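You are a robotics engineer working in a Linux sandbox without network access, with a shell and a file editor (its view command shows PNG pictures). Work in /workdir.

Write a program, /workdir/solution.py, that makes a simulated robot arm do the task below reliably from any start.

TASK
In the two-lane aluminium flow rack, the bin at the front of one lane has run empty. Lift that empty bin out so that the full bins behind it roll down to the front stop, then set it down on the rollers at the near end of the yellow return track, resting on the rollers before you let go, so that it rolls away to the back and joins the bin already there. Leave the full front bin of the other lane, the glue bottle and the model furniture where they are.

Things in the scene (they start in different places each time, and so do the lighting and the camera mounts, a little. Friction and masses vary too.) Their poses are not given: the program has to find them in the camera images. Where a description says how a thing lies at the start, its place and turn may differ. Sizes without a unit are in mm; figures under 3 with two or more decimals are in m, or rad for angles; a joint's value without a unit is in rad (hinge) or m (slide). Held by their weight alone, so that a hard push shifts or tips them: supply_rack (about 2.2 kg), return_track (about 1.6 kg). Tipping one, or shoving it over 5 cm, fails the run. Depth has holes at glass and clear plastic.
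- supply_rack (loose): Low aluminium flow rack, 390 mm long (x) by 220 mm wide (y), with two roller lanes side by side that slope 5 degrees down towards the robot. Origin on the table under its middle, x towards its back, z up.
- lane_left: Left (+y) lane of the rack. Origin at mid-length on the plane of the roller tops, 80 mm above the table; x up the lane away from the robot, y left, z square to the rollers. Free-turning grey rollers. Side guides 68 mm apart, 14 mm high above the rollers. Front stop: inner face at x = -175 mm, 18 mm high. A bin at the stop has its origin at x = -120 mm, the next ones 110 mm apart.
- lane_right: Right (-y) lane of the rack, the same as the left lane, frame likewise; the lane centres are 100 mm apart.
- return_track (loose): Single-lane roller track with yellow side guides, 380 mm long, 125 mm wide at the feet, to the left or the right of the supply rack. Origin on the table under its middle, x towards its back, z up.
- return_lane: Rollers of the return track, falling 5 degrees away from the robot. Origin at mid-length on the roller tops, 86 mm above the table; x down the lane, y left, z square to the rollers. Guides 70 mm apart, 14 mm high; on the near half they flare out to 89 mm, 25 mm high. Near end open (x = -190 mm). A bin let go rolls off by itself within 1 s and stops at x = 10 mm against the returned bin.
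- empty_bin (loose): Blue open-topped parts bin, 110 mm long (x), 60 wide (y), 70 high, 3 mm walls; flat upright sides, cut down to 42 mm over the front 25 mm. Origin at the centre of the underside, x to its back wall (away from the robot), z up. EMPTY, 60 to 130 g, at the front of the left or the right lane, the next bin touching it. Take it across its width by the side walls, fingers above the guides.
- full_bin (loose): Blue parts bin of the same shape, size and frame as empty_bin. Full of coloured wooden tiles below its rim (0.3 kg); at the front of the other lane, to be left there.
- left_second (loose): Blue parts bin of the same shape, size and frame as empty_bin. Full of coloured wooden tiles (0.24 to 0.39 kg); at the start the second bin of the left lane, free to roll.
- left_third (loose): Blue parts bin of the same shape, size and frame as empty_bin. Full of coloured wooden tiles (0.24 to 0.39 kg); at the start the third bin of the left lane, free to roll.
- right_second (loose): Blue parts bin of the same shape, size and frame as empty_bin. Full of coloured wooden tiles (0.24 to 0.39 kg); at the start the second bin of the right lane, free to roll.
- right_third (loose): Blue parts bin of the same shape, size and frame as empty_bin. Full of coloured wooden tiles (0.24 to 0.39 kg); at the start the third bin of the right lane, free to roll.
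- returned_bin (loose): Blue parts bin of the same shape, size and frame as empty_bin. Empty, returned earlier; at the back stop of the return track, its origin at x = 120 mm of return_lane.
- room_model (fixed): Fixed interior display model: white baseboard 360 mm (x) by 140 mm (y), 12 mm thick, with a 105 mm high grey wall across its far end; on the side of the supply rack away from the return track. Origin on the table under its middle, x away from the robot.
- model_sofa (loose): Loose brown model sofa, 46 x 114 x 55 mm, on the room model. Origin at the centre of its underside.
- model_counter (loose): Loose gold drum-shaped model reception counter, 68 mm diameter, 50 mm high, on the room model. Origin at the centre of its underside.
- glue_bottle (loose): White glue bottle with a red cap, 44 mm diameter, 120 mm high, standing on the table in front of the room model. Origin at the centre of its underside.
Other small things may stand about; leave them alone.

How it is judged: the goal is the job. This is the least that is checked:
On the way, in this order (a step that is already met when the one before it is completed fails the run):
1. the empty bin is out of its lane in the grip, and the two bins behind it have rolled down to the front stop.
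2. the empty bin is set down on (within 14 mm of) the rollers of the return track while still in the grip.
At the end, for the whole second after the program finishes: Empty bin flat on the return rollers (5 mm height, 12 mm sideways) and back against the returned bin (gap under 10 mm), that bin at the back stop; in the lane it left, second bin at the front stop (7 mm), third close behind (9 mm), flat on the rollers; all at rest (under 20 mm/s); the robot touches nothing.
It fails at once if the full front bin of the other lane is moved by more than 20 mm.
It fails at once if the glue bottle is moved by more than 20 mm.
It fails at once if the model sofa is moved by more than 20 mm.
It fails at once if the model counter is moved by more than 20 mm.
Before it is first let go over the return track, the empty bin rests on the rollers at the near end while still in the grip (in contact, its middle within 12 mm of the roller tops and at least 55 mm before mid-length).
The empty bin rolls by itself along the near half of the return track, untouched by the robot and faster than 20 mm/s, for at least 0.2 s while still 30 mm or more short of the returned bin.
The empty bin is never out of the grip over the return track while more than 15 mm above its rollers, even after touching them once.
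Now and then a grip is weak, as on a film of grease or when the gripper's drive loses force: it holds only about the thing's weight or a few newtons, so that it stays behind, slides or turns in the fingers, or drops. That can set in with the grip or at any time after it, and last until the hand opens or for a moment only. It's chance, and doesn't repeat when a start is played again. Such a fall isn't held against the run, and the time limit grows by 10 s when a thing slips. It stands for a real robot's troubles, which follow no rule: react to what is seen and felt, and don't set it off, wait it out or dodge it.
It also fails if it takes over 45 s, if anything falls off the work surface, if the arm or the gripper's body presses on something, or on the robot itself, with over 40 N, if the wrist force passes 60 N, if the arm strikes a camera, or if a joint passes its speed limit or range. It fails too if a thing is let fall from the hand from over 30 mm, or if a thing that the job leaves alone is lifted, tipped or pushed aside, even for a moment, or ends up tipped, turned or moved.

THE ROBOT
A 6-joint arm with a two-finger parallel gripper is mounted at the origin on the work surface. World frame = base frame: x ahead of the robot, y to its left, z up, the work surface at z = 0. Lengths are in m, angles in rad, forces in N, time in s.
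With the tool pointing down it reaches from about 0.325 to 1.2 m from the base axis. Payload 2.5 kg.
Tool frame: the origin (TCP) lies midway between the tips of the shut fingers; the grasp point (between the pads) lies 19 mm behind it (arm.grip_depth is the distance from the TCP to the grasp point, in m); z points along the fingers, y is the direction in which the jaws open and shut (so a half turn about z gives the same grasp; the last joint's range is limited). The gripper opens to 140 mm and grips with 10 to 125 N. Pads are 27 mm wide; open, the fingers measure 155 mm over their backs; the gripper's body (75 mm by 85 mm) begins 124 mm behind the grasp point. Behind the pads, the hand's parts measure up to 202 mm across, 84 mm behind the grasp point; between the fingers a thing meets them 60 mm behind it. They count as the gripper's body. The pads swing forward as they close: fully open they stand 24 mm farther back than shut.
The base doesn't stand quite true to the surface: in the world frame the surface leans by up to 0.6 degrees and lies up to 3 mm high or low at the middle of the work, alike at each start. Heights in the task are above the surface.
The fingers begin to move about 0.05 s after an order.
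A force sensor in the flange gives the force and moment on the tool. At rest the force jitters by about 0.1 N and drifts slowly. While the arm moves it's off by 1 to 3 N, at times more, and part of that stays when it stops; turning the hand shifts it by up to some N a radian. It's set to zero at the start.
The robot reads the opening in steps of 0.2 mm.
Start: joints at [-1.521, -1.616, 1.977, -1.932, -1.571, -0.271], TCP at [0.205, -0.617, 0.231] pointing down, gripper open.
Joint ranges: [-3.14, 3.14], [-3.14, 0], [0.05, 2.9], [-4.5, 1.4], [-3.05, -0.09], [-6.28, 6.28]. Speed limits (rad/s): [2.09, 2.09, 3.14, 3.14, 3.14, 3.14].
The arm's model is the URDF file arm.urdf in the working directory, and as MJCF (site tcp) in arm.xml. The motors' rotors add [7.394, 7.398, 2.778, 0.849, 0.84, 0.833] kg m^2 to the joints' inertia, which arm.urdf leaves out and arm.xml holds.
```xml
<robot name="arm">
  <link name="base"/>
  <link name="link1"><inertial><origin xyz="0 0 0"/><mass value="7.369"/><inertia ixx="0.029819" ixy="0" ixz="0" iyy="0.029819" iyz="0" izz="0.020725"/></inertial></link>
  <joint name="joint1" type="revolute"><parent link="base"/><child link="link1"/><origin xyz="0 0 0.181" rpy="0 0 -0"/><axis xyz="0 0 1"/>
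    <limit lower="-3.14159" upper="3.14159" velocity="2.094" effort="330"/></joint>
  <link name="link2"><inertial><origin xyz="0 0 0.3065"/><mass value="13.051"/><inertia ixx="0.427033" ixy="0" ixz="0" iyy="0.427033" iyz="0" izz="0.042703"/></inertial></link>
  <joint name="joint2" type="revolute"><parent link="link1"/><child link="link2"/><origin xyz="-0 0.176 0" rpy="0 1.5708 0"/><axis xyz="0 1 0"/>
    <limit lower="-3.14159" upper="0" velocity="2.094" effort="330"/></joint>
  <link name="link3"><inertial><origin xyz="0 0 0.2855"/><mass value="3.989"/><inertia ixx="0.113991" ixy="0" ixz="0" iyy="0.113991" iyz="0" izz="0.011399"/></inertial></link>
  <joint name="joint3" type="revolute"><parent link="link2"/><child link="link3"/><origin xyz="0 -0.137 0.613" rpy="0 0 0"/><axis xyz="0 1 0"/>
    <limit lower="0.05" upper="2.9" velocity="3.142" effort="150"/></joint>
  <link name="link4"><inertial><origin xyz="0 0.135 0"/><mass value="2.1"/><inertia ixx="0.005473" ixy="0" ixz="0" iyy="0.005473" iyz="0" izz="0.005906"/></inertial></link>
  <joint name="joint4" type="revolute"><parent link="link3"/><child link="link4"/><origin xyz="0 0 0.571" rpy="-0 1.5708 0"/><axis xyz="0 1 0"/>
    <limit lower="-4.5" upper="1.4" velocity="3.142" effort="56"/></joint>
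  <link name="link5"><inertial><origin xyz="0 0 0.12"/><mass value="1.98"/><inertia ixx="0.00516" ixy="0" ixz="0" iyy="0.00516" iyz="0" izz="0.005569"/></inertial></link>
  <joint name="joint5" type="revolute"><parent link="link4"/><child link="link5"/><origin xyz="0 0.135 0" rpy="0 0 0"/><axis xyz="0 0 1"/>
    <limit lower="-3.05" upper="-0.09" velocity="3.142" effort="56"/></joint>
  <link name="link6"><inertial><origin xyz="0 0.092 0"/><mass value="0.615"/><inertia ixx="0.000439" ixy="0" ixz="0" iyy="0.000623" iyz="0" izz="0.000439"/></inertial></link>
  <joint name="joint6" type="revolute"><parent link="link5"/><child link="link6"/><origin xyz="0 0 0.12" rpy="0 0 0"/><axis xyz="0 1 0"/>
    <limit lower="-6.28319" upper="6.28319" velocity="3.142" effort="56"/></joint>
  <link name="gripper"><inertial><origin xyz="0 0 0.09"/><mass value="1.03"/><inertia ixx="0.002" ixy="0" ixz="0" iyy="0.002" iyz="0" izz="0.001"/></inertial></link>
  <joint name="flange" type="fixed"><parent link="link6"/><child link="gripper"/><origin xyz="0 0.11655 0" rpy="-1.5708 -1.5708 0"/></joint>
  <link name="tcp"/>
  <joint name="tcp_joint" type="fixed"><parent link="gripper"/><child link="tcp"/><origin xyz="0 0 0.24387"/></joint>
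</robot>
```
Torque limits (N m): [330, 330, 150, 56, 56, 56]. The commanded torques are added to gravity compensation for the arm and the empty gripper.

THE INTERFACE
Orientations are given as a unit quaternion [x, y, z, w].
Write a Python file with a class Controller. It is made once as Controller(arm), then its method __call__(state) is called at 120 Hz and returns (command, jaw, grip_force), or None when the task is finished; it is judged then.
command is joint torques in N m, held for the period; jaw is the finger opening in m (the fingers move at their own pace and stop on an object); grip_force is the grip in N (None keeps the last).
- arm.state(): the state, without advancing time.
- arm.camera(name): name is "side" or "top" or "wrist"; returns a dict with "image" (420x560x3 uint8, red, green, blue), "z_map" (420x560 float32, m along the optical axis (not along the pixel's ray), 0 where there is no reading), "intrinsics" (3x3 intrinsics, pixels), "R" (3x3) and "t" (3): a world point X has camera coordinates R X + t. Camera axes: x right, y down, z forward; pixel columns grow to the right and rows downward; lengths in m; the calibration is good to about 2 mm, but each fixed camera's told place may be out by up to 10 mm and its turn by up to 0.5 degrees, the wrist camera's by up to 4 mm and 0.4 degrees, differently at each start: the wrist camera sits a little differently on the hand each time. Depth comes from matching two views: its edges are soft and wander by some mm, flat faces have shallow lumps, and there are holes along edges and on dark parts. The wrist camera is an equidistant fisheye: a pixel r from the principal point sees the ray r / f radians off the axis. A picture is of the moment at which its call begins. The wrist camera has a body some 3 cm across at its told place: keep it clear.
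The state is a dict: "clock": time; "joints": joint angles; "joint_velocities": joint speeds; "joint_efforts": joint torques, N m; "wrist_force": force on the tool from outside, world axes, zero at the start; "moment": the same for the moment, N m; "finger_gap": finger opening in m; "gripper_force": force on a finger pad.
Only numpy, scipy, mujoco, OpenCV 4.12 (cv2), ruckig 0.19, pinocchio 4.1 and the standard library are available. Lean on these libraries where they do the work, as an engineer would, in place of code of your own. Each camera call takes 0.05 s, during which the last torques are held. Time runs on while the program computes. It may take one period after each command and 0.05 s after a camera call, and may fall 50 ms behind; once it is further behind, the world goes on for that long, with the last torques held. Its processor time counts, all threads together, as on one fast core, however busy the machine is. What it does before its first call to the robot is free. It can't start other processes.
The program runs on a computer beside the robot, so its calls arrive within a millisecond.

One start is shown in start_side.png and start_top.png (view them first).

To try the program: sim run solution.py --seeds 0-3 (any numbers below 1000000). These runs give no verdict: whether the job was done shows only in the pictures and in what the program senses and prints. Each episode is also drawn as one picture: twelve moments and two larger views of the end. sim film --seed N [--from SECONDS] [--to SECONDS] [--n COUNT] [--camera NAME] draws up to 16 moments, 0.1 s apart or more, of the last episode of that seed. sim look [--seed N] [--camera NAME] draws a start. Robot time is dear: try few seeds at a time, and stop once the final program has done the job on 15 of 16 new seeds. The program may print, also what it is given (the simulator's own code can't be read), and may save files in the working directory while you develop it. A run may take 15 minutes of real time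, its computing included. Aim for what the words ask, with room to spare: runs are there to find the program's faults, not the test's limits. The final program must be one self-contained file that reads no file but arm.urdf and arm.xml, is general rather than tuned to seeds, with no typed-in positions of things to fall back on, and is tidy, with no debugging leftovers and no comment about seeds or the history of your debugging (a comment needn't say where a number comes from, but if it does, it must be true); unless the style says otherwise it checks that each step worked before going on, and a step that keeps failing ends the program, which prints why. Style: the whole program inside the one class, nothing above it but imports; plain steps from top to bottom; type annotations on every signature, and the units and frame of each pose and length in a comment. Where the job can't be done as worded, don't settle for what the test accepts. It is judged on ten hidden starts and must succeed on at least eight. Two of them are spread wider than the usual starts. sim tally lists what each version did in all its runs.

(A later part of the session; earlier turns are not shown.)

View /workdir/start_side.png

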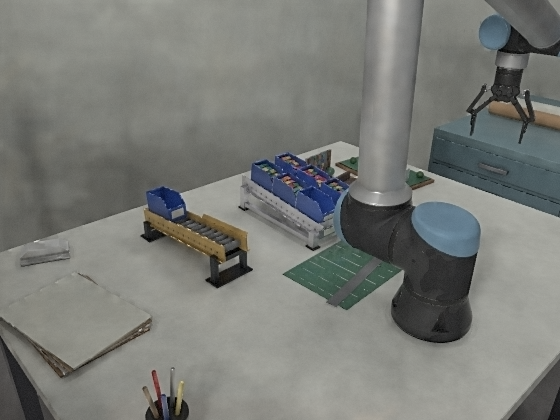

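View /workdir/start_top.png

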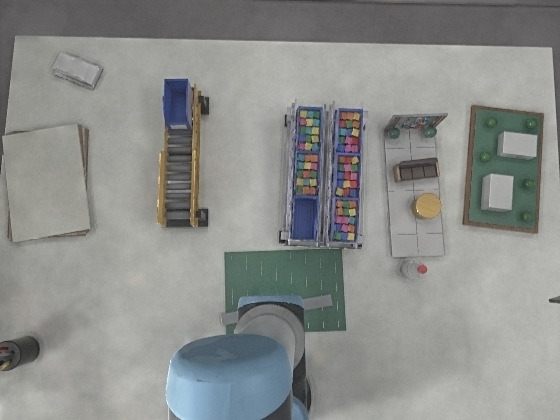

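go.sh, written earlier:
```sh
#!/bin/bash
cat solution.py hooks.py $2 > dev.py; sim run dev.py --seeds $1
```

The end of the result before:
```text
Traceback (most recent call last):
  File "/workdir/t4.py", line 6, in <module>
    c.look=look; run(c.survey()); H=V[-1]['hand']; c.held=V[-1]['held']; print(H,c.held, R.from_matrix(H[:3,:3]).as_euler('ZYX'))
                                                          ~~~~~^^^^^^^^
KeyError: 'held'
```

```bash
cd /workdir; sed -i "s/H=V\[-1\]\['hand'\]; c.held=V\[-1\]\['held'\]/c.held=np.eye(4); c.held[:3,3]=-.0235,0,.0028; c.held[:3,:3]=R.from_rotvec([50.4,50.4,79.4],degrees=True).as_matrix(); B=c.pose(.133,.409,.2); B[:3,:3]=R.from_rotvec([20.7,116.1,116.4],degrees=True).as_matrix(); H=B@np.linalg.inv(c.held)/" t4.py; python t4.py 2>&1 | head -40
```

```text
[[ 0.31 -0.94  0.15  0.14]
 [ 0.85  0.35  0.4   0.43]
 [-0.42 -0.    0.91  0.19]
 [ 0.    0.    0.    1.  ]] [[-0.   -0.43  0.9  -0.02]
 [ 1.   -0.    0.    0.  ]
 [ 0.    0.9   0.43  0.  ]
 [ 0.    0.    0.    1.  ]] [ 1.22  0.44 -0.  ]
[ 0.95 -1.66  2.07 -1.56 -1.68 -0.24]
0.00 [ 0.14  0.43  0.19  1.22  0.44 -0.  ] [ 0.95 -1.66  2.07 -1.56 -1.68 -0.24]
0.39 [ 0.14  0.36  0.19  1.28  0.32 -0.  ] [ 0.86 -1.86  2.22 -1.64 -1.7  -0.4 ]
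0.77 [ 0.15  0.23  0.19  1.42  0.07 -0.  ] [ 0.4  -2.39  2.47 -1.61 -1.63 -1.02]
1.16 [ 0.16  0.09  0.19  1.55 -0.18 -0.  ] [-70.14 -13.56   5.83  12.74 -35.91 -33.78]
1.55 [ 0.16 -0.04  0.2   1.69 -0.43 -0.  ] [-72.35 -15.99   8.63  11.98 -33.41 -30.08]
1.94 [ 0.17 -0.18  0.2   1.82 -0.68 -0.  ] [-72.92 -16.29   8.41  12.02 -33.38 -30.88]
2.32 [ 0.18 -0.31  0.2   1.96 -0.93 -0.  ] [-73.1  -16.39   8.13  12.06 -33.26 -31.21]
2.71 [ 0.18 -0.38  0.2   2.02 -1.05 -0.  ] [-73.14 -16.4    7.99  12.08 -33.19 -31.29]
False
0.00 [ 0.14  0.43  0.19  1.22  0.44 -0.  ] [ 0.95 -1.66  2.07 -1.56 -1.68 -0.24]
0.46 [ 0.14  0.35  0.19  1.3   0.29 -0.  ] [ 0.83 -1.91  2.26 -1.66 -1.7  -0.45]
0.92 [ 0.15  0.22  0.19  1.43  0.05 -0.  ] [ 0.33 -2.44  2.48 -1.59 -1.62 -1.09]
1.38 [ 0.16  0.09  0.19  1.55 -0.19 -0.  ] [ -0.62 -93.09 185.51 -52.88   1.28 -43.13]
1.84 [ 0.16 -0.04  0.2   1.68 -0.43 -0.  ] [ 17.32 -93.9  192.36 -65.05  -4.68 -25.2 ]
2.31 [ 0.17 -0.17  0.2   1.81 -0.66 -0.  ] [ 17.41 -93.65 192.61 -65.31  -4.64 -25.22]
2.77 [ 0.18 -0.3   0.2   1.94 -0.9  -0.  ] [ 17.46 -93.57 192.89 -65.44  -4.57 -25.25]
3.23 [ 0.18 -0.38  0.2   2.02 -1.05 -0.  ] [ 17.49 -93.56 193.07 -65.49  -4.5  -25.25]
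False
0.00 [ 0.14  0.43  0.19  1.22  0.44 -0.  ] [ 0.95 -1.66  2.07 -1.56 -1.68 -0.24]
0.59 [ 0.14  0.34  0.19  1.31  0.27 -0.  ] [ 0.8  -1.96  2.29 -1.66 -1.7  -0.49]
1.18 [ 0.15  0.21  0.19  1.43  0.04 -0.  ] [ 0.28 -2.48  2.49 -1.57 -1.6  -1.16]
1.77 [ 0.16  0.09  0.19  1.56 -0.19 -0.  ] [-26.2  -40.57  33.93  24.08   4.82 -34.05]
2.36 [ 0.16 -0.04  0.2   1.68 -0.42 -0.  ] [-28.32 -41.11  33.77  24.54   4.3  -36.3 ]
2.95 [ 0.17 -0.16  0.2   1.81 -0.65 -0.  ] [-28.9  -41.4   33.58  24.58   4.3  -37.09]
3.54 [ 0.18 -0.28  0.2   1.93 -0.88 -0.  ] [-29.09 -41.51  33.33  24.62   4.41 -37.44]
4.13 [ 0.18 -0.38  0.2   2.02 -1.05 -0.  ] [-29.15 -41.53  33.13  24.65   4.5  -37.58]
False
0.00 [ 0.14  0.43  0.19  1.22  0.44 -0.  ] [ 0.95 -1.66  2.07 -1.56 -1.68 -0.24]
0.77 [ 0.15  0.33  0.19  1.32  0.25 -0.  ] [ 0.79 -1.99  2.3  -1.67 -1.7  -0.52]
1.53 [ 0.15  0.21  0.19  1.44  0.03 -0.  ] [ 0.24 -2.5   2.49 -1.55 -1.6  -1.2 ]
2.30 [ 0.16  0.09  0.19  1.56 -0.2  -0.  ] [ 29.15 -12.    15.05 -16.79  -3.97  25.34]
3.06 [ 0.16 -0.03  0.2   1.68 -0.42 -0.  ] [ 42.44 -18.52  16.43 -27.33   1.54  18.75]
```

```bash
cd /workdir; python - <<'E'
s=open('solution.py').read()
def rep(a,b,n=1):
    global s
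    assert s.count(a)==n,(s.count(a),a); s=s.replace(a,b)
def cut(a,b,new):
    global s
    i=s.index(a); j=s.index(b,i); s=s[:i]+new+s[j:]
cut('    def start_move(','    def stop(','''    def start_move(self, goal: np.ndarray, speed: float = 0.35, in_step: bool = True) -> None:
        """Sets the hand off towards the pose `goal` at up to `speed` (m/s), within the joint limits.

        The path is planned in cylindrical coordinates, so that long moves arc round the base. If not
        `in_step`, each coordinate gets there as soon as it can.
        """
        x, y, z = goal[:3, 3]  # m, world
        target = np.r_[np.hypot(x, y), np.arctan2(y, x), z, Rotation.from_matrix(goal[:3, :3]).as_euler("ZYX")]
        last = target if self.path is None else self.on_path(self.path, np.inf)[0]
        yaw = np.unwrap([last[3], target[3]])[1]  # rad, world: the shorter way round
        if abs(yaw - target[1]) < 4.5:
            target[3] = yaw
        linear = np.array([1, 2 / (last[0] + target[0]), 1])  # turns m into the first three coordinates
        briskness = 2.0 if self.held is None and speed > 0.2 else 1.0  # for the empty hand in free space
        request = ruckig.InputParameter(6)
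        request.target_position = target
        request.max_acceleration = briskness * np.r_[1.2 * linear, 4.0, 4.0, 4.0]  # m/s^2, rad/s^2
        request.max_jerk = briskness * np.r_[10.0 * linear, 30.0, 30.0, 30.0]  # m/s^3, rad/s^3
        request.synchronization = ruckig.Synchronization.Phase if in_step else ruckig.Synchronization.No
        for pace in (1.0, 0.8, 0.6, 0.45, 0.3):
            request.max_velocity = pace * np.r_[speed * linear, 2.2, 1.3, 1.3]  # m/s, rad/s
            path = self.plan(request)
            if self.within_limits(path):
                self.path, self.path_start = path, self.state["clock"]
                return
        raise RuntimeWarning("the arm cannot make the next move")

''')
rep("straight=False","in_step=False")
rep("Moves the hand straight to","Moves the hand to")
rep("request.max_acceleration = [3.0] * 3 + [10.0] * 3","request.max_acceleration = [3.0, 7.0, 3.0, 10.0, 10.0, 10.0]")
rep("request.max_jerk = [100.0] * 3 + [300.0] * 3","request.max_jerk = [100.0, 230.0, 100.0, 300.0, 300.0, 300.0]")
rep("self.pose(*self.on_path(path, time)[0])","self.pose_on(path, time)")
rep("self.pose(*self.on_path(self.path, t)[0])","self.pose_on(self.path, t)")
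rep('''    def moving(self)''','''    def pose_on(self, path: ruckig.Trajectory, time: float) -> np.ndarray:
        """The hand's pose `time` (s) into a path."""
        radius, bearing, *rest = self.on_path(path, time)[0]  # m, rad, world
        return self.pose(radius * np.cos(bearing), radius * np.sin(bearing), *rest)

    def moving(self)''')
rep("self.path = None  # x, y, z (m, world) and yaw, pitch, roll (rad) of the hand over time","self.path = None  # the hand's radius, bearing, z, yaw, pitch and roll over time (m, rad, world)")
cut('        spots = [self.pose(yaw=bearing)','        table, things','''        spots = np.array([self.pose(yaw=bearing) @ self.pose(x=radius)
                          for bearing in np.arange(-1.6, 1.61, 0.06) for radius in (0.43, 0.49, 0.55)])
        ends = (self.hand(), self.track @ self.pose(x=self.SET_DOWN_X))
        order = np.argsort(sum(np.linalg.norm(spots[:, :2, 3] - end[:2, 3], axis=1) for end in ends))
''')
rep("The nearest pose of the held bin on bare table,","The handiest pose of the held bin on bare table,")
rep("(-0.1, -0.11, 0.05), (0.1, 0.11, 0.45)","(-0.11, -0.13, 0.06), (0.11, 0.13, 0.45)")
open('solution.py','w').write(s)
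E
export OMP_NUM_THREADS=1 OPENBLAS_NUM_THREADS=1; python t3.py | awk '{printf "%s %s %s %s | ", $2,$3,$4,$5} NR%6==0{print ""}'; python mock.py drop 60-83 | grep -v "let go\|grasp w\|-120.0\|shifted\|must be stood\|not in the grip"
```

```text
[ 0.23 -0.36] 0.02 | [ 0.24 -0.32] 0.02 | [ 0.06 -0.39] 0.04 | [ 0.19 -0.39] 0.02 | [ 0.2 -0.41] 0.02 | [ 0.2 -0.41] 0.02 | 
[0.17 0.39] 0.02 s | [0.16 0.37] 0.02 s | [ 0.06 -0.39] 0.06 | [ 0.29 -0.31] 0.02 | [ 0.25 -0.31] 0.02 | [ 0.19 -0.35] 0.03 | 
[0.24 0.36] 0.02 s | [0.22 0.33] 0.02 s | [0.16 0.36] 0.02 s | [ 0.21 -0.38] 0.02 | [ 0.2 -0.35] 0.02 | [ 0.17 -0.36] 0.02 | 
[ 0.25 -0.35] 0.02 | [ 0.24 -0.32] 0.02 | [ 0.19 -0.35] 0.02 | [0.22 0.37] 0.02 s | [0.22 0.33] 0.02 s | [ 0.11 -0.38] 0.05 | 
[ 0.29 -0.31] 0.02 | [ 0.29 -0.28] 0.02 | [ 0.08 -0.39] 0.05 | [0.2 0.38] 0.02 s | [0.16 0.37] 0.02 s | [ 0.17 -0.36] 0.05 | 
[ 0.19 -0.39] 0.02 | [ 0.22 -0.4 ] | [ 0.17 -0.36] 0.02 | [0.26 0.34] 0.02 s | [0.2 0.34] 0.02 s | [ 0.15 -0.37] 0.05 | 
[ 0.29 -0.31] 0.02 | [ 0.27 -0.29] 0.02 | [ 0.17 -0.36] 0.03 | [ 0.25 -0.35] 0.02 | [ 0.25 -0.31] 0.02 | [ 0.17 -0.36] 0.03 | 
[0.17 0.39] 0.02 s | [0.18 0.42] 0.02 s | [ 0.17 -0.36] 0.05 | == 60 [2.06, 99.0, 0.4, 1.0] OK t=19.4 peak=10 spd=0.36 other=0.3 hits=[] end=
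   11.2 bin at [-56.0, -186.0, -0.0] up [-0.0, 0.0, 1.0] err mm [1.0, -0.0, 2.0] deg 1
== 61 [3.56, 99.0, 0.4, 1.0] OK t=20.3 peak=14 spd=0.36 other=0.3 hits=[] end=
   12.8 bin at [-53.0, -392.0, 85.0] up [-0.09, -0.0, 1.0] err mm [-1.0, 1.0, -0.0] deg 1
== 62 [2.52, 99.0, 0.4, 0.0] OK t=19.2 peak=9 spd=0.36 other=0.3 hits=[] end=
   11.7 bin at [37.0, -394.0, 85.0] up [-0.09, 0.0, 1.0] err mm [-1.0, 0.0, 1.0] deg 1
== 63 [2.63, 99.0, 0.4, 1.0] OK t=19.2 peak=8 spd=0.38 other=0.3 hits=[] end=
   11.7 bin at [-76.0, -272.0, 85.0] up [-0.09, 0.0, 1.0] err mm [2.0, -0.0, 0.0] deg 0
== 64 [3.49, 99.0, 0.4, 0.0] OK t=21.9 peak=9 spd=0.58 other=0.3 hits=[] end=
   14.3 bin at [52.0, 393.0, 85.0] up [-0.09, -0.0, 1.0] err mm [1.0, 1.0, -1.0] deg 1
== 65 [1.52, 99.0, 0.4, 0.0] OK t=18.7 peak=9 spd=0.40 other=0.3 hits=[] end=
   10.8 bin at [-122.0, 37.0, 140.0] up [0.09, -0.0, 1.0] err mm [-0.0, 0.0, -0.0] deg 1
== 66 [3.59, 99.0, 0.4, 0.0] OK t=13.8 peak=9 spd=0.63 other=0.3 hits=[] end=
== 67 [1.96, 99.0, 0.4, 1.0] OK t=34.0 peak=20 spd=0.74 other=0.3 hits=[] end=
   12.0 bin at [-103.0, 230.0, 2.0] up [-0.0, 0.07, 1.0] err mm [-1.0, 1.0, 1.0] deg 1
   23.5 bin at [-296.0, 448.0, -0.0] up [-0.0, 0.0, 1.0] err mm [0.0, -0.0, 1.0] deg 1
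== 68 [3.38, 99.0, 0.4, 1.0] OK t=20.2 peak=9 spd=0.35 other=0.3 hits=[] end=
   12.6 bin at [17.0, -359.0, 85.0] up [-0.09, 0.0, 1.0] err mm [-1.0, 1.0, -1.0] deg 1
== 69 [3.08, 99.0, 0.4, 1.0] OK t=19.7 peak=8 spd=0.36 other=0.3 hits=[] end=
   12.1 bin at [-26.0, -380.0, 85.0] up [-0.09, 0.0, 1.0] err mm [-4.0, -0.0, -1.0] deg 0
== 70 [3.59, 99.0, 0.4, 0.0] OK t=12.4 peak=8 spd=0.61 other=0.3 hits=[] end=
== 71 [1.43, 99.0, 0.4, 1.0] OK t=16.6 peak=8 spd=0.49 other=0.3 hits=[] end=
   9.3 bin at [-131.0, 51.0, 139.0] up [0.09, -0.0, 1.0] err mm [1.0, -0.0, 5.0] deg 3
== 72 [1.48, 99.0, 0.4, 0.0] OK t=20.9 peak=9 spd=0.56 other=0.3 hits=['padl:b11'] end=
At 8.3 s: the bin is no longer seen between the fingers.
   12.3 bin at [-139.0, -34.0, 130.0] up [0.09, 0.54, 0.84] err mm [-1.0, 1.0, -2.0] deg 2
== 73 [2.25, 99.0, 0.4, 1.0] OK t=35.8 peak=9 spd=0.74 other=0.3 hits=[] end=
   12.6 bin at [-116.0, 320.0, 118.0] up [-0.09, -0.91, 0.4] err mm [2.0, -1.0, -1.0] deg 2
   25.2 bin at [-319.0, 496.0, -0.0] up [-0.0, 0.0, 1.0] err mm [-1.0, -1.0, 2.0] deg 0
== 74 [1.71, 99.0, 0.4, 1.0] OK t=19.0 peak=9 spd=0.36 other=0.3 hits=[] end=
   10.7 bin at [-110.0, -164.0, -0.0] up [-0.0, 0.0, 1.0] err mm [1.0, -1.0, 2.0] deg 0
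== 75 [3.6, 99.0, 0.4, 0.0] OK t=14.1 peak=7 spd=0.56 other=0.3 hits=[] end=
== 76 [3.0, 99.0, 0.4, 0.0] OK t=21.4 peak=13 spd=0.52 other=0.3 hits=[] end=
   13.7 bin at [-78.0, 319.0, 85.0] up [-0.09, -0.0, 1.0] err mm [-2.0, 1.0, 2.0] deg 1
== 77 [1.84, 99.0, 0.4, 1.0] OK t=30.5 peak=17 spd=0.74 other=0.3 hits=[] end=
   10.6 bin at [-108.0, -206.0, -0.0] up [-0.0, 0.0, 1.0] err mm [-1.0, 1.0, 0.0] deg 1
   21.6 bin at [-297.0, -435.0, -0.0] up [-0.0, 0.0, 1.0] err mm [-1.0, 1.0, 0.0] deg 0
== 78 [3.39, 99.0, 0.4, 1.0] OK t=12.2 peak=7 spd=0.56 other=0.3 hits=[] end=
== 79 [3.3, 99.0, 0.4, 1.0] OK t=19.9 peak=20 spd=0.44 other=0.3 hits=[] end=
   12.3 bin at [50.0, -290.0, 85.0] up [-0.09, 0.0, 1.0] err mm [-2.0, 0.0, 1.0] deg 0
== 80 [3.44, 99.0, 0.4, 0.0] OK t=22.0 peak=17 spd=0.59 other=0.3 hits=[] end=
At 10.3 s: the bin or the hand touched something on the way.
   14.3 bin at [33.0, 339.0, 85.0] up [-0.09, 0.0, 1.0] err mm [-0.0, 0.0, -2.0] deg 1
== 81 [3.34, 99.0, 0.4, 1.0] OK t=20.1 peak=10 spd=0.39 other=0.3 hits=[] end=
   12.5 bin at [19.0, -343.0, 85.0] up [-0.09, 0.0, 1.0] err mm [1.0, 1.0, 1.0] deg 1
== 82 [2.05, 99.0, 0.4, 1.0] OK t=34.7 peak=11 spd=0.74 other=0.3 hits=[] end=
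   12.5 bin at [-44.0, 163.0, -0.0] up [-0.0, 0.0, 1.0] err mm [-2.0, -0.0, -1.0] deg 1
   24.1 bin at [-256.0, 379.0, -0.0] up [-0.0, 0.0, 1.0] err mm [1.0, 2.0, -1.0] deg 1
== 83 [2.74, 99.0, 0.4, 0.0] OK t=21.0 peak=12 spd=0.53 other=0.3 hits=[] end=
   13.4 bin at [-54.0, 381.0, 85.0] up [-0.09, -0.0, 1.0] err mm [3.0, 1.0, -1.0] deg 1
24 of 24
```

```bash
cd /workdir; cat > stage.py <<'E'

_Dev2 = Controller
class Controller(_Dev2):
    """Test only: stages the outcome of a drop without dropping anything."""
    def carry_to_track(s):
        if s.tested or s.tag=='12671':
            yield from super().carry_to_track(); return
        s.tested=True
        if s.tag=='18272':
            print('TEST on top of the full bins')
            g=s.lane@s.pose(x=-.085,y=.004,z=.07,yaw=.35)
            yield from s.carry(s.pose(z=.025)@g); yield from s.lower(g,.008); yield from s.let_go()
            s.bin=s.pose(x=-.03,y=.06,z=.03)@s.bin
        else:
            print('TEST re-pick from track')
            yield from _Dev.carry_to_track(s); yield from s.set_on_rollers(); yield from s.let_go()
        raise RuntimeWarning('staged')
E
./go.sh 7-9 "tip.py stage.py"
```

```bash
cd /workdir; sed -n 1,520p solution.py; awk 'length>120{print FILENAME":"NR": "length}' solution.py
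```

```text
seed 7: ran (41.28 s, 0.23 s of it while the program computed)
  peaks (forces smoothed over 0.04 s; joint_speed as a share of its limit): {'wrist_N': 7.49, 'joint_speed': 0.73}
  printed:
    TAG 12671
      4.0 grasp ([427.0, 84.7, 66.4], [-0.2, -5.0, -3.9]) (0.06, 0.086) in hand ([-4.0, -0.0, -28.0], [-0.0, -0.0, 0.0]) track [517.0, -329.0]
    TEST tip side
      11.5 let go ([-326.5, -26.8, -92.4], [54.0, 4.9, 21.2]) pad N 25
    At 12.1 s: test tip done.
      15.8 grasp ([190.0, -395.6, 25.0], [89.0, 21.3, 21.4]) (0.11, 0.136) in hand ([-23.7, -0.0, 3.5], [51.1, 51.1, 79.1]) track [517.0, -329.0]
    At 20.5 s: the bin must be stood on the table and gripped anew.
      26.1 let go ([-302.5, -86.3, -111.4], [9.0, -9.9, -159.4]) pad N 28
      29.0 grasp ([213.7, -444.2, -5.5], [0.4, -0.9, -152.6]) (0.06, 0.086) in hand ([-4.0, 0.0, -28.0], [0.0, 0.0, -0.0]) track [517.0, -329.0]
      38.3 let go ([-119.4, -0.5, 1.7], [0.1, -0.4, 0.1]) pad N 25
      parked ([10.9, 1.0, 1.9], [-1.0, -0.7, -2.0])
    Done: the queue has rolled down and the empty bin has joined the returned one.
seed 8: ran (26.85 s, 0.12 s of it while the program computed)
  peaks (forces smoothed over 0.04 s; joint_speed as a share of its limit): {'wrist_N': 5.78, 'joint_speed': 0.56}
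  printed:
    TAG 18272
      5.0 grasp ([454.4, 85.0, 67.2], [0.1, -5.2, 4.9]) (0.06, 0.086) in hand ([-4.0, 0.0, -28.0], [0.0, 0.0, 0.0]) track [584.0, 302.0]
    TEST on top of the full bins
      9.9 let go ([-96.7, -214.6, 48.6], [-1.7, -9.7, 26.7]) pad N 26
    At 10.5 s: staged.
      13.4 grasp ([482.3, 91.3, 140.2], [0.2, -5.0, 24.0]) (0.06, 0.086) in hand ([-4.0, 0.0, -28.0], [-0.0, -0.0, 0.0]) track [584.0, 302.0]
      16.2 let go ([-101.7, -215.7, 52.3], [-1.1, -7.6, 26.4]) pad N 35
    At 16.9 s: the grip is too weak to lift the bin.
      17.6 grasp ([473.5, 90.1, 139.3], [-0.8, -5.4, 22.6]) (0.06, 0.086) in hand ([-4.0, 0.0, -28.0], [0.0, -0.0, -0.0]) track [584.0, 302.0]
      23.9 let go ([-119.7, 0.4, 0.8], [0.2, -0.0, 0.0]) pad N 25
      parked ([10.8, 0.3, 0.8], [-0.3, -0.2, 0.1])
    Done: the queue has rolled down and the empty bin has joined the returned one.
seed 9: ran (23.46 s, 0.17 s of it while the program computed)
  peaks (forces smoothed over 0.04 s; joint_speed as a share of its limit): {'wrist_N': 5.96, 'joint_speed': 0.6}
  printed:
    TAG 26097
      5.1 grasp ([418.8, -71.2, 68.6], [0.6, -5.6, 4.8]) (0.06, 0.086) in hand ([-4.0, 0.0, -28.0], [-0.0, 0.0, 0.0]) track [489.0, 250.0]
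    TEST re-pick from track
      11.2 let go ([-118.9, -0.1, 0.4], [0.1, -0.3, -0.3]) pad N 26
    At 11.9 s: staged.
      14.6 grasp ([502.2, 250.9, 85.4], [0.5, 4.3, 6.7]) (0.06, 0.086) in hand ([-4.0, 0.0, -28.0], [-0.0, -0.0, 0.0]) track [489.0, 250.0]
      20.8 let go ([-119.0, -0.2, 0.4], [0.0, -0.2, -0.2]) pad N 25
      parked ([13.1, -0.7, 1.1], [0.2, -0.4, 0.1])
    Done: the queue has rolled down and the empty bin has joined the returned one.
seed 7 drawn, picture: /workdir/pics/film_27_7.png
seed 8 drawn, picture: /workdir/pics/film_27_8.png
seed 9 drawn, picture: /workdir/pics/film_27_9.png
3 run
```

```text
from collections import deque
from collections.abc import Generator
from itertools import product
from typing import Any

import cv2
import numpy as np
import pinocchio as pin
import ruckig
from scipy.spatial import cKDTree
from scipy.spatial.transform import Rotation


class Controller:
    """Moves the empty bin from the flow rack to the return track.

    Lengths are in m, angles in rad, forces in N and times in s. A pose is a 4x4 matrix, in the
    world frame unless its comment says otherwise. The bin and lane frames are those of the task;
    the track frame is its return_lane. The hand frame is the tool frame turned half round about x:
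    origin at the TCP, x towards the wrist camera, y across the jaws, z up from the fingertips.

    The steps are generators: each `yield` lets the servo run for one period. A step raises
    RuntimeWarning if the attempt has failed but is worth repeating, RuntimeError if not.
    """

    PERIOD = 1 / 120  # s
    EXPOSURE = 0.05  # s for which a camera call holds the torques
    SLOPE = np.radians(5)  # rad, of the lanes and the return track
    BIN_LOW = np.array([-0.055, -0.030, 0.0])  # m, bin frame: corners of the bin's bounding box
    BIN_HIGH = np.array([0.055, 0.030, 0.070])
    FRONT_X = -0.120  # m, lane frame: a bin at the front stop
    SET_DOWN_X = -0.120  # m, track frame: where the bin is let go
    PARKED_X = 0.010  # m, track frame: where it stops against the returned bin
    CLEAR_HEIGHT = 0.180  # m above the table: clears the bins in the rack
    MIN_RADIUS = 0.34  # m from the base axis at which the upright hand moves about
    GRIP_FORCE = 25.0  # N: ample for the bin, yet it slides before a knock can overload the wrist
    MAX_TILT = np.radians(25)  # rad that the hand leans to pick a bin up or set it on the track
    ATTEMPTS = 8

    def __init__(self, arm: Any) -> None:
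        self.arm = arm
        self.model = pin.buildModelFromUrdf("arm.urdf")
        self.model.armature = np.array([7.394, 7.398, 2.778, 0.849, 0.84, 0.833])  # kg m^2
        self.model.gravity.setZero()
        self.data = self.model.createData()
        self.tcp = self.model.getFrameId("tcp")
        self.bin_shape = self.bin_surface()  # m, bin frame
        self.guide_shape = self.guide_surface()  # m, track frame
        self.rays = {}  # camera name -> each pixel's ray at unit depth, camera frame
        self.camera_shift = np.zeros(3)  # m, hand frame: correction of the wrist camera's place

        self.scene = None  # m, world x and y, height above the table: the top camera's points
        self.lane = None  # pose of the lane with the empty bin
        self.track = None  # pose of the return track's rollers
        self.table_z = 0.0  # m, world: the table under the return track
        self.bin = None  # pose of the empty bin when last seen
        self.held = None  # pose of the bin in the hand frame, while it is gripped
        self.grip_width = 0.0  # m, the bin's size between the pads
        self.in_sight = False  # whether the camera follows the gripped bin, or it is only felt
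        self.fallen = False  # whether the bin has had to be searched for
        self.queue_advanced = False

        self.state = arm.state()
        self.q = np.array(self.state["joints"])  # rad, joint reference
        self.error_sum = np.zeros(6)  # rad s
        self.force_level = np.zeros(3)  # N, world axes: follows the force sensor's slow drift
        self.hold = self.PERIOD  # s for which the next torques will be held
        self.jaw = 0.14  # m
        self.path = None  # the hand's radius, bearing, z, yaw, pitch and roll over time (m, rad, world)
        self.path_start = 0.0  # s
        self.trail = deque(maxlen=30)  # the hand's poses over the last periods
        self.start_move(self.hand())
        self.steps = self.job()

    def __call__(self, state: dict) -> tuple[np.ndarray, float, float] | None:
        self.state = state
        self.trail.append(self.hand())
        self.force_level += 0.02 * (state["wrist_force"] - self.force_level)
        try:
            next(self.steps)
        except StopIteration:
            return None
        except (RuntimeError, RuntimeWarning) as reason:
            print(f"Giving up: {reason}.")
            return None
        return self.servo(), self.jaw, self.GRIP_FORCE

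    # ------------------------------------------------------------------ the job

    def job(self) -> Generator:
        yield from self.survey()
        yield from self.calibrate_on_pads()
        yield from self.measure_track()
        yield from self.measure_lane()
        for _ in range(self.ATTEMPTS):
            try:
                surroundings = yield from self.find_bin()
                yield from self.pick(surroundings)
                yield from self.lift(surroundings)
                self.check_upright()
                yield from self.wait_for_queue()
                yield from self.carry_to_track()
                yield from self.set_on_rollers()
                yield from self.let_go()
                yield from self.check_parked()
                print("Done: the queue has rolled down and the empty bin has joined the returned one.")
                return
            except RuntimeWarning as setback:
                print(f"At {self.state['clock']:.1f} s: {setback}.")
            yield from self.free_hand()
        raise RuntimeError(f"the bin is not returned after {self.ATTEMPTS} attempts")

    def survey(self) -> Generator:
        """Finds the emptied lane and the return track, to about 20 mm, with the top camera."""
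        view = yield from self.look("top")
        points = view["points"]  # m, world
        table = points[self.inside(points, np.eye(4), (0.3, -0.5, -0.03), (1.0, 0.5, 0.03))]
        for band in (0.012, 0.008, 0.005, 0.005):  # m
            plane = np.linalg.lstsq(np.c_[table[:, :2], np.ones(len(table))], table[:, 2], rcond=None)[0]
            table = table[np.abs(table[:, :2] @ plane[:2] + plane[2] - table[:, 2]) < band]
        points[:, 2] -= points[:, :2] @ plane[:2] + plane[2]
        height = points[:, 2]  # m above the table
        self.scene = points[(height > -0.02) & (height < 0.22)][::3]

        rows_of_bins = [(0, 0, 0.19, 0.11, -1), (0, 0.05, 0.165, 0.03, 2), (0, -0.05, 0.165, 0.03, 2)]
        rack, score = yield from self.match_plan([(points[(height > 0.10) & (height < 0.19)], rows_of_bins)])
        if score < 0.4:
            raise RuntimeError("the top camera does not show the rack")
        lanes = [rack @ self.pose(y=y, z=0.080, pitch=-self.SLOPE) for y in (0.05, -0.05)]
        tiles = [self.inside(points, lane, (-0.15, -0.015, 0.03), (-0.09, 0.015, 0.09)).sum() for lane in lanes]
        if min(tiles) >= max(tiles) / 2:
            raise RuntimeError("neither front bin looks emptier than the other")
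        self.lane = lanes[np.argmin(tiles)]

        beside = (height > 0.04) & (height < 0.17) & ~self.inside(points, rack, (-0.2, -0.11, 0), (0.2, 0.11, 1))
        track, score = yield from self.match_plan([
            (points[beside & view["yellow"]], [(0, 0.042, 0.19, 0.01, 1), (0, -0.042, 0.19, 0.01, 1)]),
            (points[beside & view["blue"]], [(0.12, 0, 0.055, 0.03, 1)])])
        if score < 0.3:
            raise RuntimeError("the top camera does not show the return track")
        self.track = track @ self.pose(z=0.086, pitch=self.SLOPE)

    def calibrate_on_pads(self) -> Generator:
        """Removes the wrist camera's sideways error: the two open pads must look symmetric."""
        view = yield from self.look()
        points = self.local(view["points"], view["hand"])  # m, hand frame
        across = points[self.inside(points, np.eye(4), (-0.007, -0.08, 0.04), (0.007, 0.08, 0.075)), 1]
        left, right = across[across > 0.06], across[across < -0.06]  # m, y in the hand frame
        if min(len(left), len(right)) < 30:
            raise RuntimeError("the wrist camera does not show the pads")
        self.camera_shift[1] = -(np.median(left) + np.median(right)) / 2

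    def measure_track(self) -> Generator:
        """Refines the track's pose on its yellow guides with the wrist camera."""
        for _ in range(3):
            yield from self.travel(self.track @ self.pose(x=-0.1, z=0.16), speed=0.45)
            view = yield from self.look()
            yellow = view["points"][view["yellow"]]  # m, world
            guides = yellow[self.inside(yellow, self.track, (-0.24, -0.08, -0.005), (0.2, 0.08, 0.045))]
            track, explained = self.fit(self.guide_shape, guides, view["eye"], self.track, 0.02)
            along = guides[self.inside(guides, track, (-0.25, -0.05, 0), (0.2, 0.05, 0.03))]
            if len(along) > 300:
                near_end = np.percentile(self.local(along, track)[:, 0], 0.2)  # m, x in the track frame
                self.track = track @ self.pose(x=near_end + 0.19)
                self.table_z = self.track[2, 3] - 0.086
                if explained > 0.6:
                    return
        raise RuntimeError("the wrist camera does not show the return track's guides")

    def measure_lane(self) -> Generator:
        """Refines the lane's place on the empty bin at its front stop."""
        self.jaw = 0.086
        self.bin = self.lane @ self.pose(x=self.FRONT_X)
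        for _ in range(3):
            yield from self.hover()
            view = yield from self.look()
            seen = self.refit_bin(view, self.bin)
            if seen is not None:
                self.lane[:3, 3] += seen[:3, 3] - self.bin[:3, 3]
                self.bin = seen
                return
        raise RuntimeError("the wrist camera shows no empty bin at the front of the lane")

    def find_bin(self) -> Generator:
        """Measures the bin's pose where it was last seen, else searches round there.

        Returns the points (m, world) seen round it.
        """
        yield from self.hover()
        views = [(yield from self.look())]
        seen = self.refit_bin(views[0], self.bin)
        if seen is not None and seen[2, 2] > 0.8:
            self.bin = seen
        else:
            views = yield from self.search()
        return np.vstack([view["points"][~view["own_hand"]] for view in views])

    def pick(self, surroundings: np.ndarray) -> Generator:
        """Grips the bin, clear of the `surroundings` (m, world), and tries the grip with a short lift."""
        grasp, self.grip_width, self.jaw = self.choose_grasp(surroundings)
        above = grasp @ self.pose(z=max(self.hand()[2, 3] - grasp[2, 3] - 0.005, 0.06) / grasp[2, 2])
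        yield from self.travel(above)
        yield from self.wait_for_jaw()
        if self.fallen:
            yield from self.travel(grasp @ self.pose(z=0.06), speed=0.2)
        if not (yield from self.move(grasp, speed=0.08 if self.fallen else 0.15, limit=8.0)):
            yield from self.move(above, limit=np.inf)
            raise RuntimeWarning("the fingers touched something on the way down")
        opening, self.jaw = self.jaw, 0.0  # m
        yield from self.wait_for_jaw()
        self.held = np.linalg.inv(grasp) @ self.bin
        self.in_sight = self.held[2, 2] > 0.7  # a closed face shows too little shape to follow
        try:
            yield from self.watch()
            gripped = self.held  # pose, hand frame
            yield from self.travel(self.raised(grasp, 0.012))
            yield from self.watch()
            if self.differ(gripped, self.held) or self.state["gripper_force"] < self.GRIP_FORCE / 2:
                raise RuntimeWarning("the grip is too weak to lift the bin")
        except RuntimeWarning:
            yield from self.move(grasp, speed=0.025, limit=4.0)
            yield from self.let_go(opening)
            raise

    def lift(self, surroundings: np.ndarray) -> Generator:
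        """Lifts the bin square to the lane, clear of the `surroundings` (m, world) and the base."""
        if self.fallen:
            yield from self.travel(self.way_out(surroundings) @ self.hand(), speed=0.1)
        rise = max(self.table_z + self.CLEAR_HEIGHT - self.lowest(self.bin), 0.01)  # m
        speed, limit = (0.18, 12.0) if self.fallen else (0.35, 18.0)  # m/s, N
        if not (yield from self.move(self.raised(self.hand(), rise), speed, limit)):
            raise RuntimeWarning("the bin caught on something on the way up")
        yield from self.watch()
        x, y = self.hand()[:2, 3]  # m, world
        if np.hypot(x, y) < self.MIN_RADIUS - 0.03:
            stretch = self.MIN_RADIUS / np.hypot(x, y) - 1
            yield from self.carry(self.pose(x * stretch, y * stretch) @ self.bin)

    def check_upright(self) -> None:
        """Checks that the bin is held by its side walls, square enough to be set on the track."""
        if self.held[1, 1] < 0.9 or self.held[2, 2] < np.cos(self.MAX_TILT):
            raise RuntimeWarning("the bin must be stood on the table and gripped anew")

    def wait_for_queue(self) -> Generator:
        """Holds the bin until the two full bins are seen to have rolled down to the front stop."""
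        deadline = self.state["clock"] + 5.0  # s
        while not self.queue_advanced:
            if self.state["clock"] > deadline:
                raise RuntimeError("the full bins do not roll down to the front stop")
            lookout = self.lane @ self.pose(x=self.FRONT_X)
            lookout[2, 3] = self.hand()[2, 3]
            if np.linalg.norm(lookout[:3, 3] - self.hand()[:3, 3]) > 0.03 or lookout[:3, 0] @ self.hand()[:3, 0] < 0.99:
                yield from self.carry(lookout @ self.held)
            self.note_queue((yield from self.watch()))

    def carry_to_track(self) -> Generator:
        """Carries the bin level to the near end of the track and down to just above the guides."""
        above = self.track @ self.pose(x=self.SET_DOWN_X, z=0.032)
        yield from self.carry(self.raised(above, max(self.lowest(self.bin) - self.lowest(above), 0.0)))
        self.check_upright()
        yield from self.carry(above, speed=0.1)

    def set_on_rollers(self) -> Generator:
        """Lowers the bin until it is felt or seen to rest flat on the rollers."""
        goal = self.track @ self.pose(x=self.SET_DOWN_X)
        for _ in range(3):
            self.check_upright()
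            if (yield from self.lower(goal, 0.0045)):
                error = np.linalg.inv(goal) @ self.bin  # pose of the bin in its goal frame
                if abs(error[2, 3]) < 0.004 and abs(error[1, 3]) < 0.006 and error[2, 2] > np.cos(0.06):
                    return
            yield from self.carry(goal @ self.pose(z=0.02))
        raise RuntimeWarning("the bin does not seat on the return rollers")

    def let_go(self, opening: float = 0.0) -> Generator:
        """Opens the fingers clear of the bin, or to `opening` (m), and draws the hand back."""
        self.jaw = opening or min(self.grip_width + 0.016, 0.14)
        self.held = None
        yield from self.wait_for_jaw()
        yield from self.travel(self.hand() @ self.pose(z=0.075))

    def check_parked(self) -> Generator:
        """Watches the bin roll down the track and come to rest against the returned bin."""
        parked = self.track @ self.pose(x=self.PARKED_X)
        yield from self.travel(self.track @ self.pose(x=-0.08, z=0.13))
        before = None  # pose of the bin in the previous picture
        for _ in range(10):
            seen = self.refit_bin((yield from self.look()), parked)
            if seen is not None and before is not None and not self.differ(before, seen):
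                self.bin = seen
                if np.all(np.abs(self.local(seen[:3, 3], parked)) < (0.008, 0.010, 0.005)):
                    return
            before = seen
            yield from self.pause(0.25)
        raise RuntimeWarning("the bin has not rolled up to the returned bin")

    # ------------------------------------------------------------------ recovery

    def free_hand(self) -> Generator:
        """Ends a failed attempt with the bin at rest and the empty hand above the bins."""
        for _ in range(3):
            before = self.trail[0]
            yield from self.stop()
            if self.contact_force() > 6.0:
                yield from self.move(before, speed=0.1, limit=np.inf)
            yield from self.wait_for_jaw()
            if self.held is None or self.state["finger_gap"] < 0.02:
                break
            self.grip_width = self.state["finger_gap"]
            try:
                yield from self.stand_on_table()
                break
            except RuntimeWarning as setback:
                print(f"At {self.state['clock']:.1f} s: {setback}.")
        else:
            raise RuntimeError("the bin cannot be put down safely")
        if self.held is not None:
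            yield from self.let_go()
        hand = self.hand()
        hand[2, 3] = max(hand[2, 3], self.table_z + self.CLEAR_HEIGHT)
        yield from self.travel(hand)

    def way_out(self, points: np.ndarray) -> np.ndarray:
        """The least level shift (a world pose) that brings the bin out from under `points` (m, world)."""
        surface = self.bin_shape[0] @ self.bin[:3, :3].T + self.bin[:3, 3]  # m, world
        near = np.linalg.norm(points[:, :2] - self.bin[:2, 3], axis=1) < 0.16
        overhead = points[near & (points[:, 2] > surface[:, 2].max()), :2][::4]  # m, world x and y
        footprint = cKDTree(surface[::3, :2])
        for distance, bearing in product(np.arange(0, 0.07, 0.015), np.arange(8) * np.pi / 4):  # m, rad
            shift = distance * np.array([np.cos(bearing), np.sin(bearing)])  # m, world x and y
            if np.isfinite(footprint.query(overhead - shift, distance_upper_bound=0.008)[0]).sum() < 8:
                return self.pose(*shift)
        return np.eye(4)

    def stand_on_table(self) -> Generator:
        """Sets the bin on a free patch of table, turned so far that it settles towards upright."""
        forward, across, up = self.held[:3, 2]  # the bin's z axis, hand frame
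        most = 1.2 if up < -0.1 else 1.05  # rad
        turn = np.clip(-np.arctan2(forward, up), -most, most) if abs(across) < 0.7 else 0.0  # rad, hand pitch
        goal = self.free_spot(turn)
        level = self.table_z + self.CLEAR_HEIGHT  # m, world
        here = self.hand() @ self.held
        yield from self.carry(self.raised(here, max(level - self.lowest(here), 0.0)))
        yield from self.carry(self.pose(z=self.CLEAR_HEIGHT) @ goal)
        yield from self.carry(self.pose(z=0.025) @ goal)
        yield from self.lower(goal, 0.012)

    def free_spot(self, turn: float) -> np.ndarray:
        """The handiest pose of the held bin on bare table, the hand pitched by `turn` (rad).

        The hand leans away from the robot's base, which keeps the wrist high.
        """
        spots = np.array([self.pose(yaw=bearing) @ self.pose(x=radius)
                          for bearing in np.arange(-1.6, 1.61, 0.06) for radius in (0.43, 0.49, 0.55)])
        ends = (self.hand(), self.track @ self.pose(x=self.SET_DOWN_X))
        order = np.argsort(sum(np.linalg.norm(spots[:, :2, 3] - end[:2, 3], axis=1) for end in ends))
        table, things = self.scene[self.scene[:, 2] < 0.012], self.scene[self.scene[:, 2] >= 0.012]
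        for spot in spots[order]:
            hand = spot @ self.pose(z=0.02, yaw=np.pi if turn < -0.3 else 0.0, pitch=turn)
            if (self.inside(things, spot, (-0.09, -0.1, 0), (0.12, 0.1, 1)).sum() < 5
                    and self.inside(things, hand, (-0.11, -0.13, 0.06), (0.11, 0.13, 0.45)).sum() < 5
                    and self.inside(table, spot, (-0.09, -0.1, -1), (0.12, 0.1, 1)).sum() > 1500):
                goal = hand @ self.held
                goal[:2, 3] += spot[:2, 3] - (goal @ self.pose(z=0.035))[:2, 3]
                return self.pose(z=self.table_z - self.lowest(goal)) @ goal
        raise RuntimeError("there is no free patch of table to put the bin on")

    def search(self) -> Generator:
        """Finds a fallen bin from high up, then its pose from a slanting view; returns the pictures."""
        self.fallen, self.jaw = True, 0.14
        yield from self.hover(rise=0.14)
        views = [(yield from self.look())]
        self.note_queue(views[0])
        self.bin = self.pose(*np.median(self.blue_patch(views[0]), axis=0)) @ self.pose(z=-0.035)
        for aside in (0.06, -0.06, 0.0):  # m
            yield from self.hover(rise=0.03, aside=aside)
            views.append((yield from self.look()))
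            seen = yield from self.fit_tumbled_bin(views[-1])
            if seen is not None:
                self.bin = seen
                yield from self.hover()
                views.append((yield from self.look()))
                if self.bin_match(views[-1], seen)[1] < 0.1:
                    return views
        raise RuntimeWarning("the pose of the fallen bin is unclear")

    def blue_patch(self, view: dict) -> np.ndarray:
        """Points (m, world) of the largest solid blue patch in plan, the returned bin aside.

        Of a full bin only thin rims are blue from above, so this patch is the empty bin.
        """
        cell = 0.004  # m
        blue = view["points"][view["blue"]]  # m, world
        blue = blue[self.inside(blue, self.pose(*self.hand()[:2, 3]), (-0.4, -0.4, -0.02), (0.4, 0.4, 0.27))
                    & ~self.inside(blue, self.track, (0.063, -0.045, -0.02), (0.2, 0.045, 0.08))]
        cells = ((blue[:, :2] - self.hand()[:2, 3] + 0.4) / cell).astype(int)
        plan = np.zeros((201, 201), np.uint8)
        plan[cells[:, 0], cells[:, 1]] = 1
        solid = cv2.morphologyEx(plan, cv2.MORPH_OPEN, cv2.getStructuringElement(cv2.MORPH_ELLIPSE, (7, 7)))
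        _, labels, stats, _ = cv2.connectedComponentsWithStats(solid)
        if len(stats) < 2 or stats[1:, cv2.CC_STAT_AREA].max() < 80:
            raise RuntimeWarning("the empty bin is not in sight")
        patch = np.uint8(labels == 1 + stats[1:, cv2.CC_STAT_AREA].argmax())
        return blue[cv2.dilate(patch, np.ones((3, 3)))[cells[:, 0], cells[:, 1]] > 0]

    def fit_tumbled_bin(self, view: dict) -> Generator:
        """Returns the pose of the empty bin, whichever way up it lies, or None if none fits."""
        points = self.blue_patch(view)  # m, world
        (x, y), _, angle = cv2.minAreaRect(np.float32(points[:, :2]))  # m, world; degrees
        top = np.percentile(points[:, 2], 98)  # m, world
        best, best_score = None, 0.45
        for turn in Rotation.create_group("O").as_matrix():
            guess = self.pose(x, y, top - np.abs(turn[2]) @ (self.BIN_HIGH - self.BIN_LOW) / 2, np.radians(angle))
            guess[:3, :3] = guess[:3, :3] @ turn
            guess = guess @ self.pose(z=-0.035)
            for reach in (0.03, 0.01):  # m
                guess, explained = self.fit(self.bin_shape, points, view["eye"], guess, reach, count=200)
            score = explained - 3 * self.bin_match(view, guess)[1]
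            if score > best_score and self.lowest(guess) > self.table_z - 0.01:
                best, best_score = guess, score
            yield
        return None if best is None else self.refit_bin(view, best)

    # ------------------------------------------------------------------ handling the bin

    def hover(self, rise: float = 0.0, aside: float = 0.0) -> Generator:
        """Brings the wrist camera over the bin's last known place.

        The hand stands `rise` (m) higher and `aside` (m) further left than usual. If the bin is too
        near the base to be looked down on, the hand stays back and leans to face it.
        """
        x, y, z = (self.bin @ self.pose(z=0.035))[:3, 3]  # m, world: the middle of the bin
        radius, bearing = np.hypot(x, y + aside), np.arctan2(y + aside, x)  # m and rad, world
        short = max(self.MIN_RADIUS - radius, 0.0)  # m
        height = max(z + 0.075, self.table_z + self.CLEAR_HEIGHT) + rise  # m, world
        hand = self.pose(yaw=bearing) @ self.pose(x=radius + short, z=height, pitch=min(4 * short, 0.6))
        hand[:3, :3] = hand[:3, :3] @ self.pose(yaw=-bearing)[:3, :3] @ self.lane[:3, :3]
        yield from self.travel(hand, speed=0.45)

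    def choose_grasp(self, points: np.ndarray) -> tuple[np.ndarray, float, float]:
        """The first grasp clear of `points` (m, world): hand pose, width gripped (m), opening (m).

        The bin is taken by its side walls; other grasps serve only to stand a fallen one up.
        """
        points = points[self.inside(points, self.bin, (-0.2,) * 3, (0.2,) * 3)
                        & ~self.inside(points, self.bin, self.BIN_LOW - 0.006, self.BIN_HIGH + 0.006)]
        points = points[points[:, 2] > self.table_z + 0.008][::2]
        surface = self.bin_shape[0] @ self.bin[:3, :3].T + self.bin[:3, 3]  # m, world
        # Bin axis between the pads, the bin's width there (m), how far the TCP goes below the bin's
        # top (m), and the places to grip (m, bin frame).
        by_sides = (1, 0.060, 0.042, [(x, 0, 0.03) for x in (0.004, -0.015, 0.025)])
        by_ends = (0, 0.110, 0.056, [(0, 0, 0.026)])
        by_rim = (2, 0.070, 0.042, [(0.01, 0, 0.035)])
        kinds = (by_sides, by_ends, by_rim) if self.bin[2, 2] > -0.5 else (by_ends, by_sides, by_rim)
        for axis, width, depth, places in kinds:
            if abs(self.bin[2, axis]) > 0.64:
                continue
            for sign, lean, place, room in product((1, -1), (None, 0.0, 0.38, -0.38, 0.7, -0.7), places, (0.013, 0.008)):
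                across = sign * self.bin[:3, axis]
                forward = np.cross(across, (0, 0, 1)) / np.hypot(*across[:2])
                grasp = self.bin @ self.pose(*place)
                grasp[:3, :3] = np.c_[forward, across, np.cross(forward, across)]
                if lean is None:  # rad; first choice is to line the hand up with the bin
                    lean = np.clip(np.arctan2(*(self.bin[:3, 2] @ grasp[:3, [0, 2]])), -self.MAX_TILT, self.MAX_TILT)
                grasp = grasp @ self.pose(pitch=lean)
                between = self.local(surface, grasp)  # m, hand frame
                grasp = grasp @ self.pose(z=between[np.abs(between[:, 0]) < 0.02, 2].max() - depth)
                opening = width + 2 * room  # m
                tips = (grasp @ self.pose(z=self.tip_setback(width)))[2, 3]  # m, world z
                if (tips > self.table_z + 0.008 + 0.014 * abs(np.sin(lean)) and self.reachable(grasp, width, opening)
                        and self.count_in_hand(points, grasp, width, opening) < 12):
                    return grasp, width, opening
        raise RuntimeWarning("there is no room for the fingers round the bin")

    def reachable(self, hand: np.ndarray, width: float, opening: float) -> bool:
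        """Whether a grasp (hand pose; width and opening in m) keeps clear of the base and shoulder."""
        x, y = (hand @ self.pose(z=0.36))[:2, 3]  # m, world: the wrist's centre
        approach = (hand @ self.pose(z=0.53))[:2, 3]  # m, world: the same before the hand comes down
        if min(np.hypot(x, y), np.hypot(*approach)) < 0.26:
            return False
        turret = self.pose(yaw=np.arctan2(y, x) - np.arcsin(0.174 / np.hypot(x, y)))  # pose of link 1
        angle, along = np.mgrid[0:2 * np.pi:0.1, 0:0.29:0.01].reshape(2, -1)  # rad, m
        u, v = 0.11 * np.cos(angle), 0.11 * np.sin(angle)  # m, round the housings with room to spare
        housings = np.r_[np.c_[u, v, along], np.c_[u, along, v + 0.181]]  # m, link 1 axes
        return self.count_in_hand(housings @ turret[:3, :3].T, hand, width, opening) == 0

    def count_in_hand(self, points: np.ndarray, hand: np.ndarray, width: float, opening: float) -> int:
        """How many points (m, world) the hand would meet in coming down to the pose `hand` with the
        fingers at `opening` (m) and closing them on `width` (m)."""
        x, y, z = self.local(points, hand).T  # m, hand frame
        tips = self.tip_setback(width)  # m, z in the hand frame
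        pads = (abs(x) < 0.016) & (abs(y) > opening / 2 - 0.002) & (abs(y) < opening / 2 + 0.010) & (z > tips - 0.003)
        links = (abs(x) < 0.024) & (abs(y) < opening / 2 + 0.036) & (z > tips + 0.062)
        body = (x > -0.048) & (x < 0.048) & (abs(y) < 0.07) & (z > 0.135)
        camera = (abs(x - 0.067) < 0.025) & (abs(y) < 0.04) & (z > 0.195)
        return int(np.sum(pads | links | body | camera))

    @staticmethod
    def tip_setback(opening: float) -> float:
        """How far (m) the fingertips stand behind the TCP at an `opening` (m)."""
        return 0.024 * (opening / 0.14) ** 2.4

    def watch(self) -> Generator:
        """Measures how the bin lies in the hand and returns the picture; fails if it is gone."""
        view = yield from self.look()
        self.check_grip()
        self.bin = view["hand"] @ self.held
        if self.in_sight:
            seen = self.refit_bin(view, self.bin)
            if seen is None:
                self.in_sight = False
                raise RuntimeWarning("the bin is no longer seen between the fingers")
            self.bin, self.held = seen, np.linalg.inv(view["hand"]) @ seen
        return view

    def check_grip(self) -> None:
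        if abs(self.state["finger_gap"] - self.grip_width) > 0.006:
            self.bin = self.hand() @ self.held
            raise RuntimeWarning("the bin is not in the grip")

solution.py:458: 121
```

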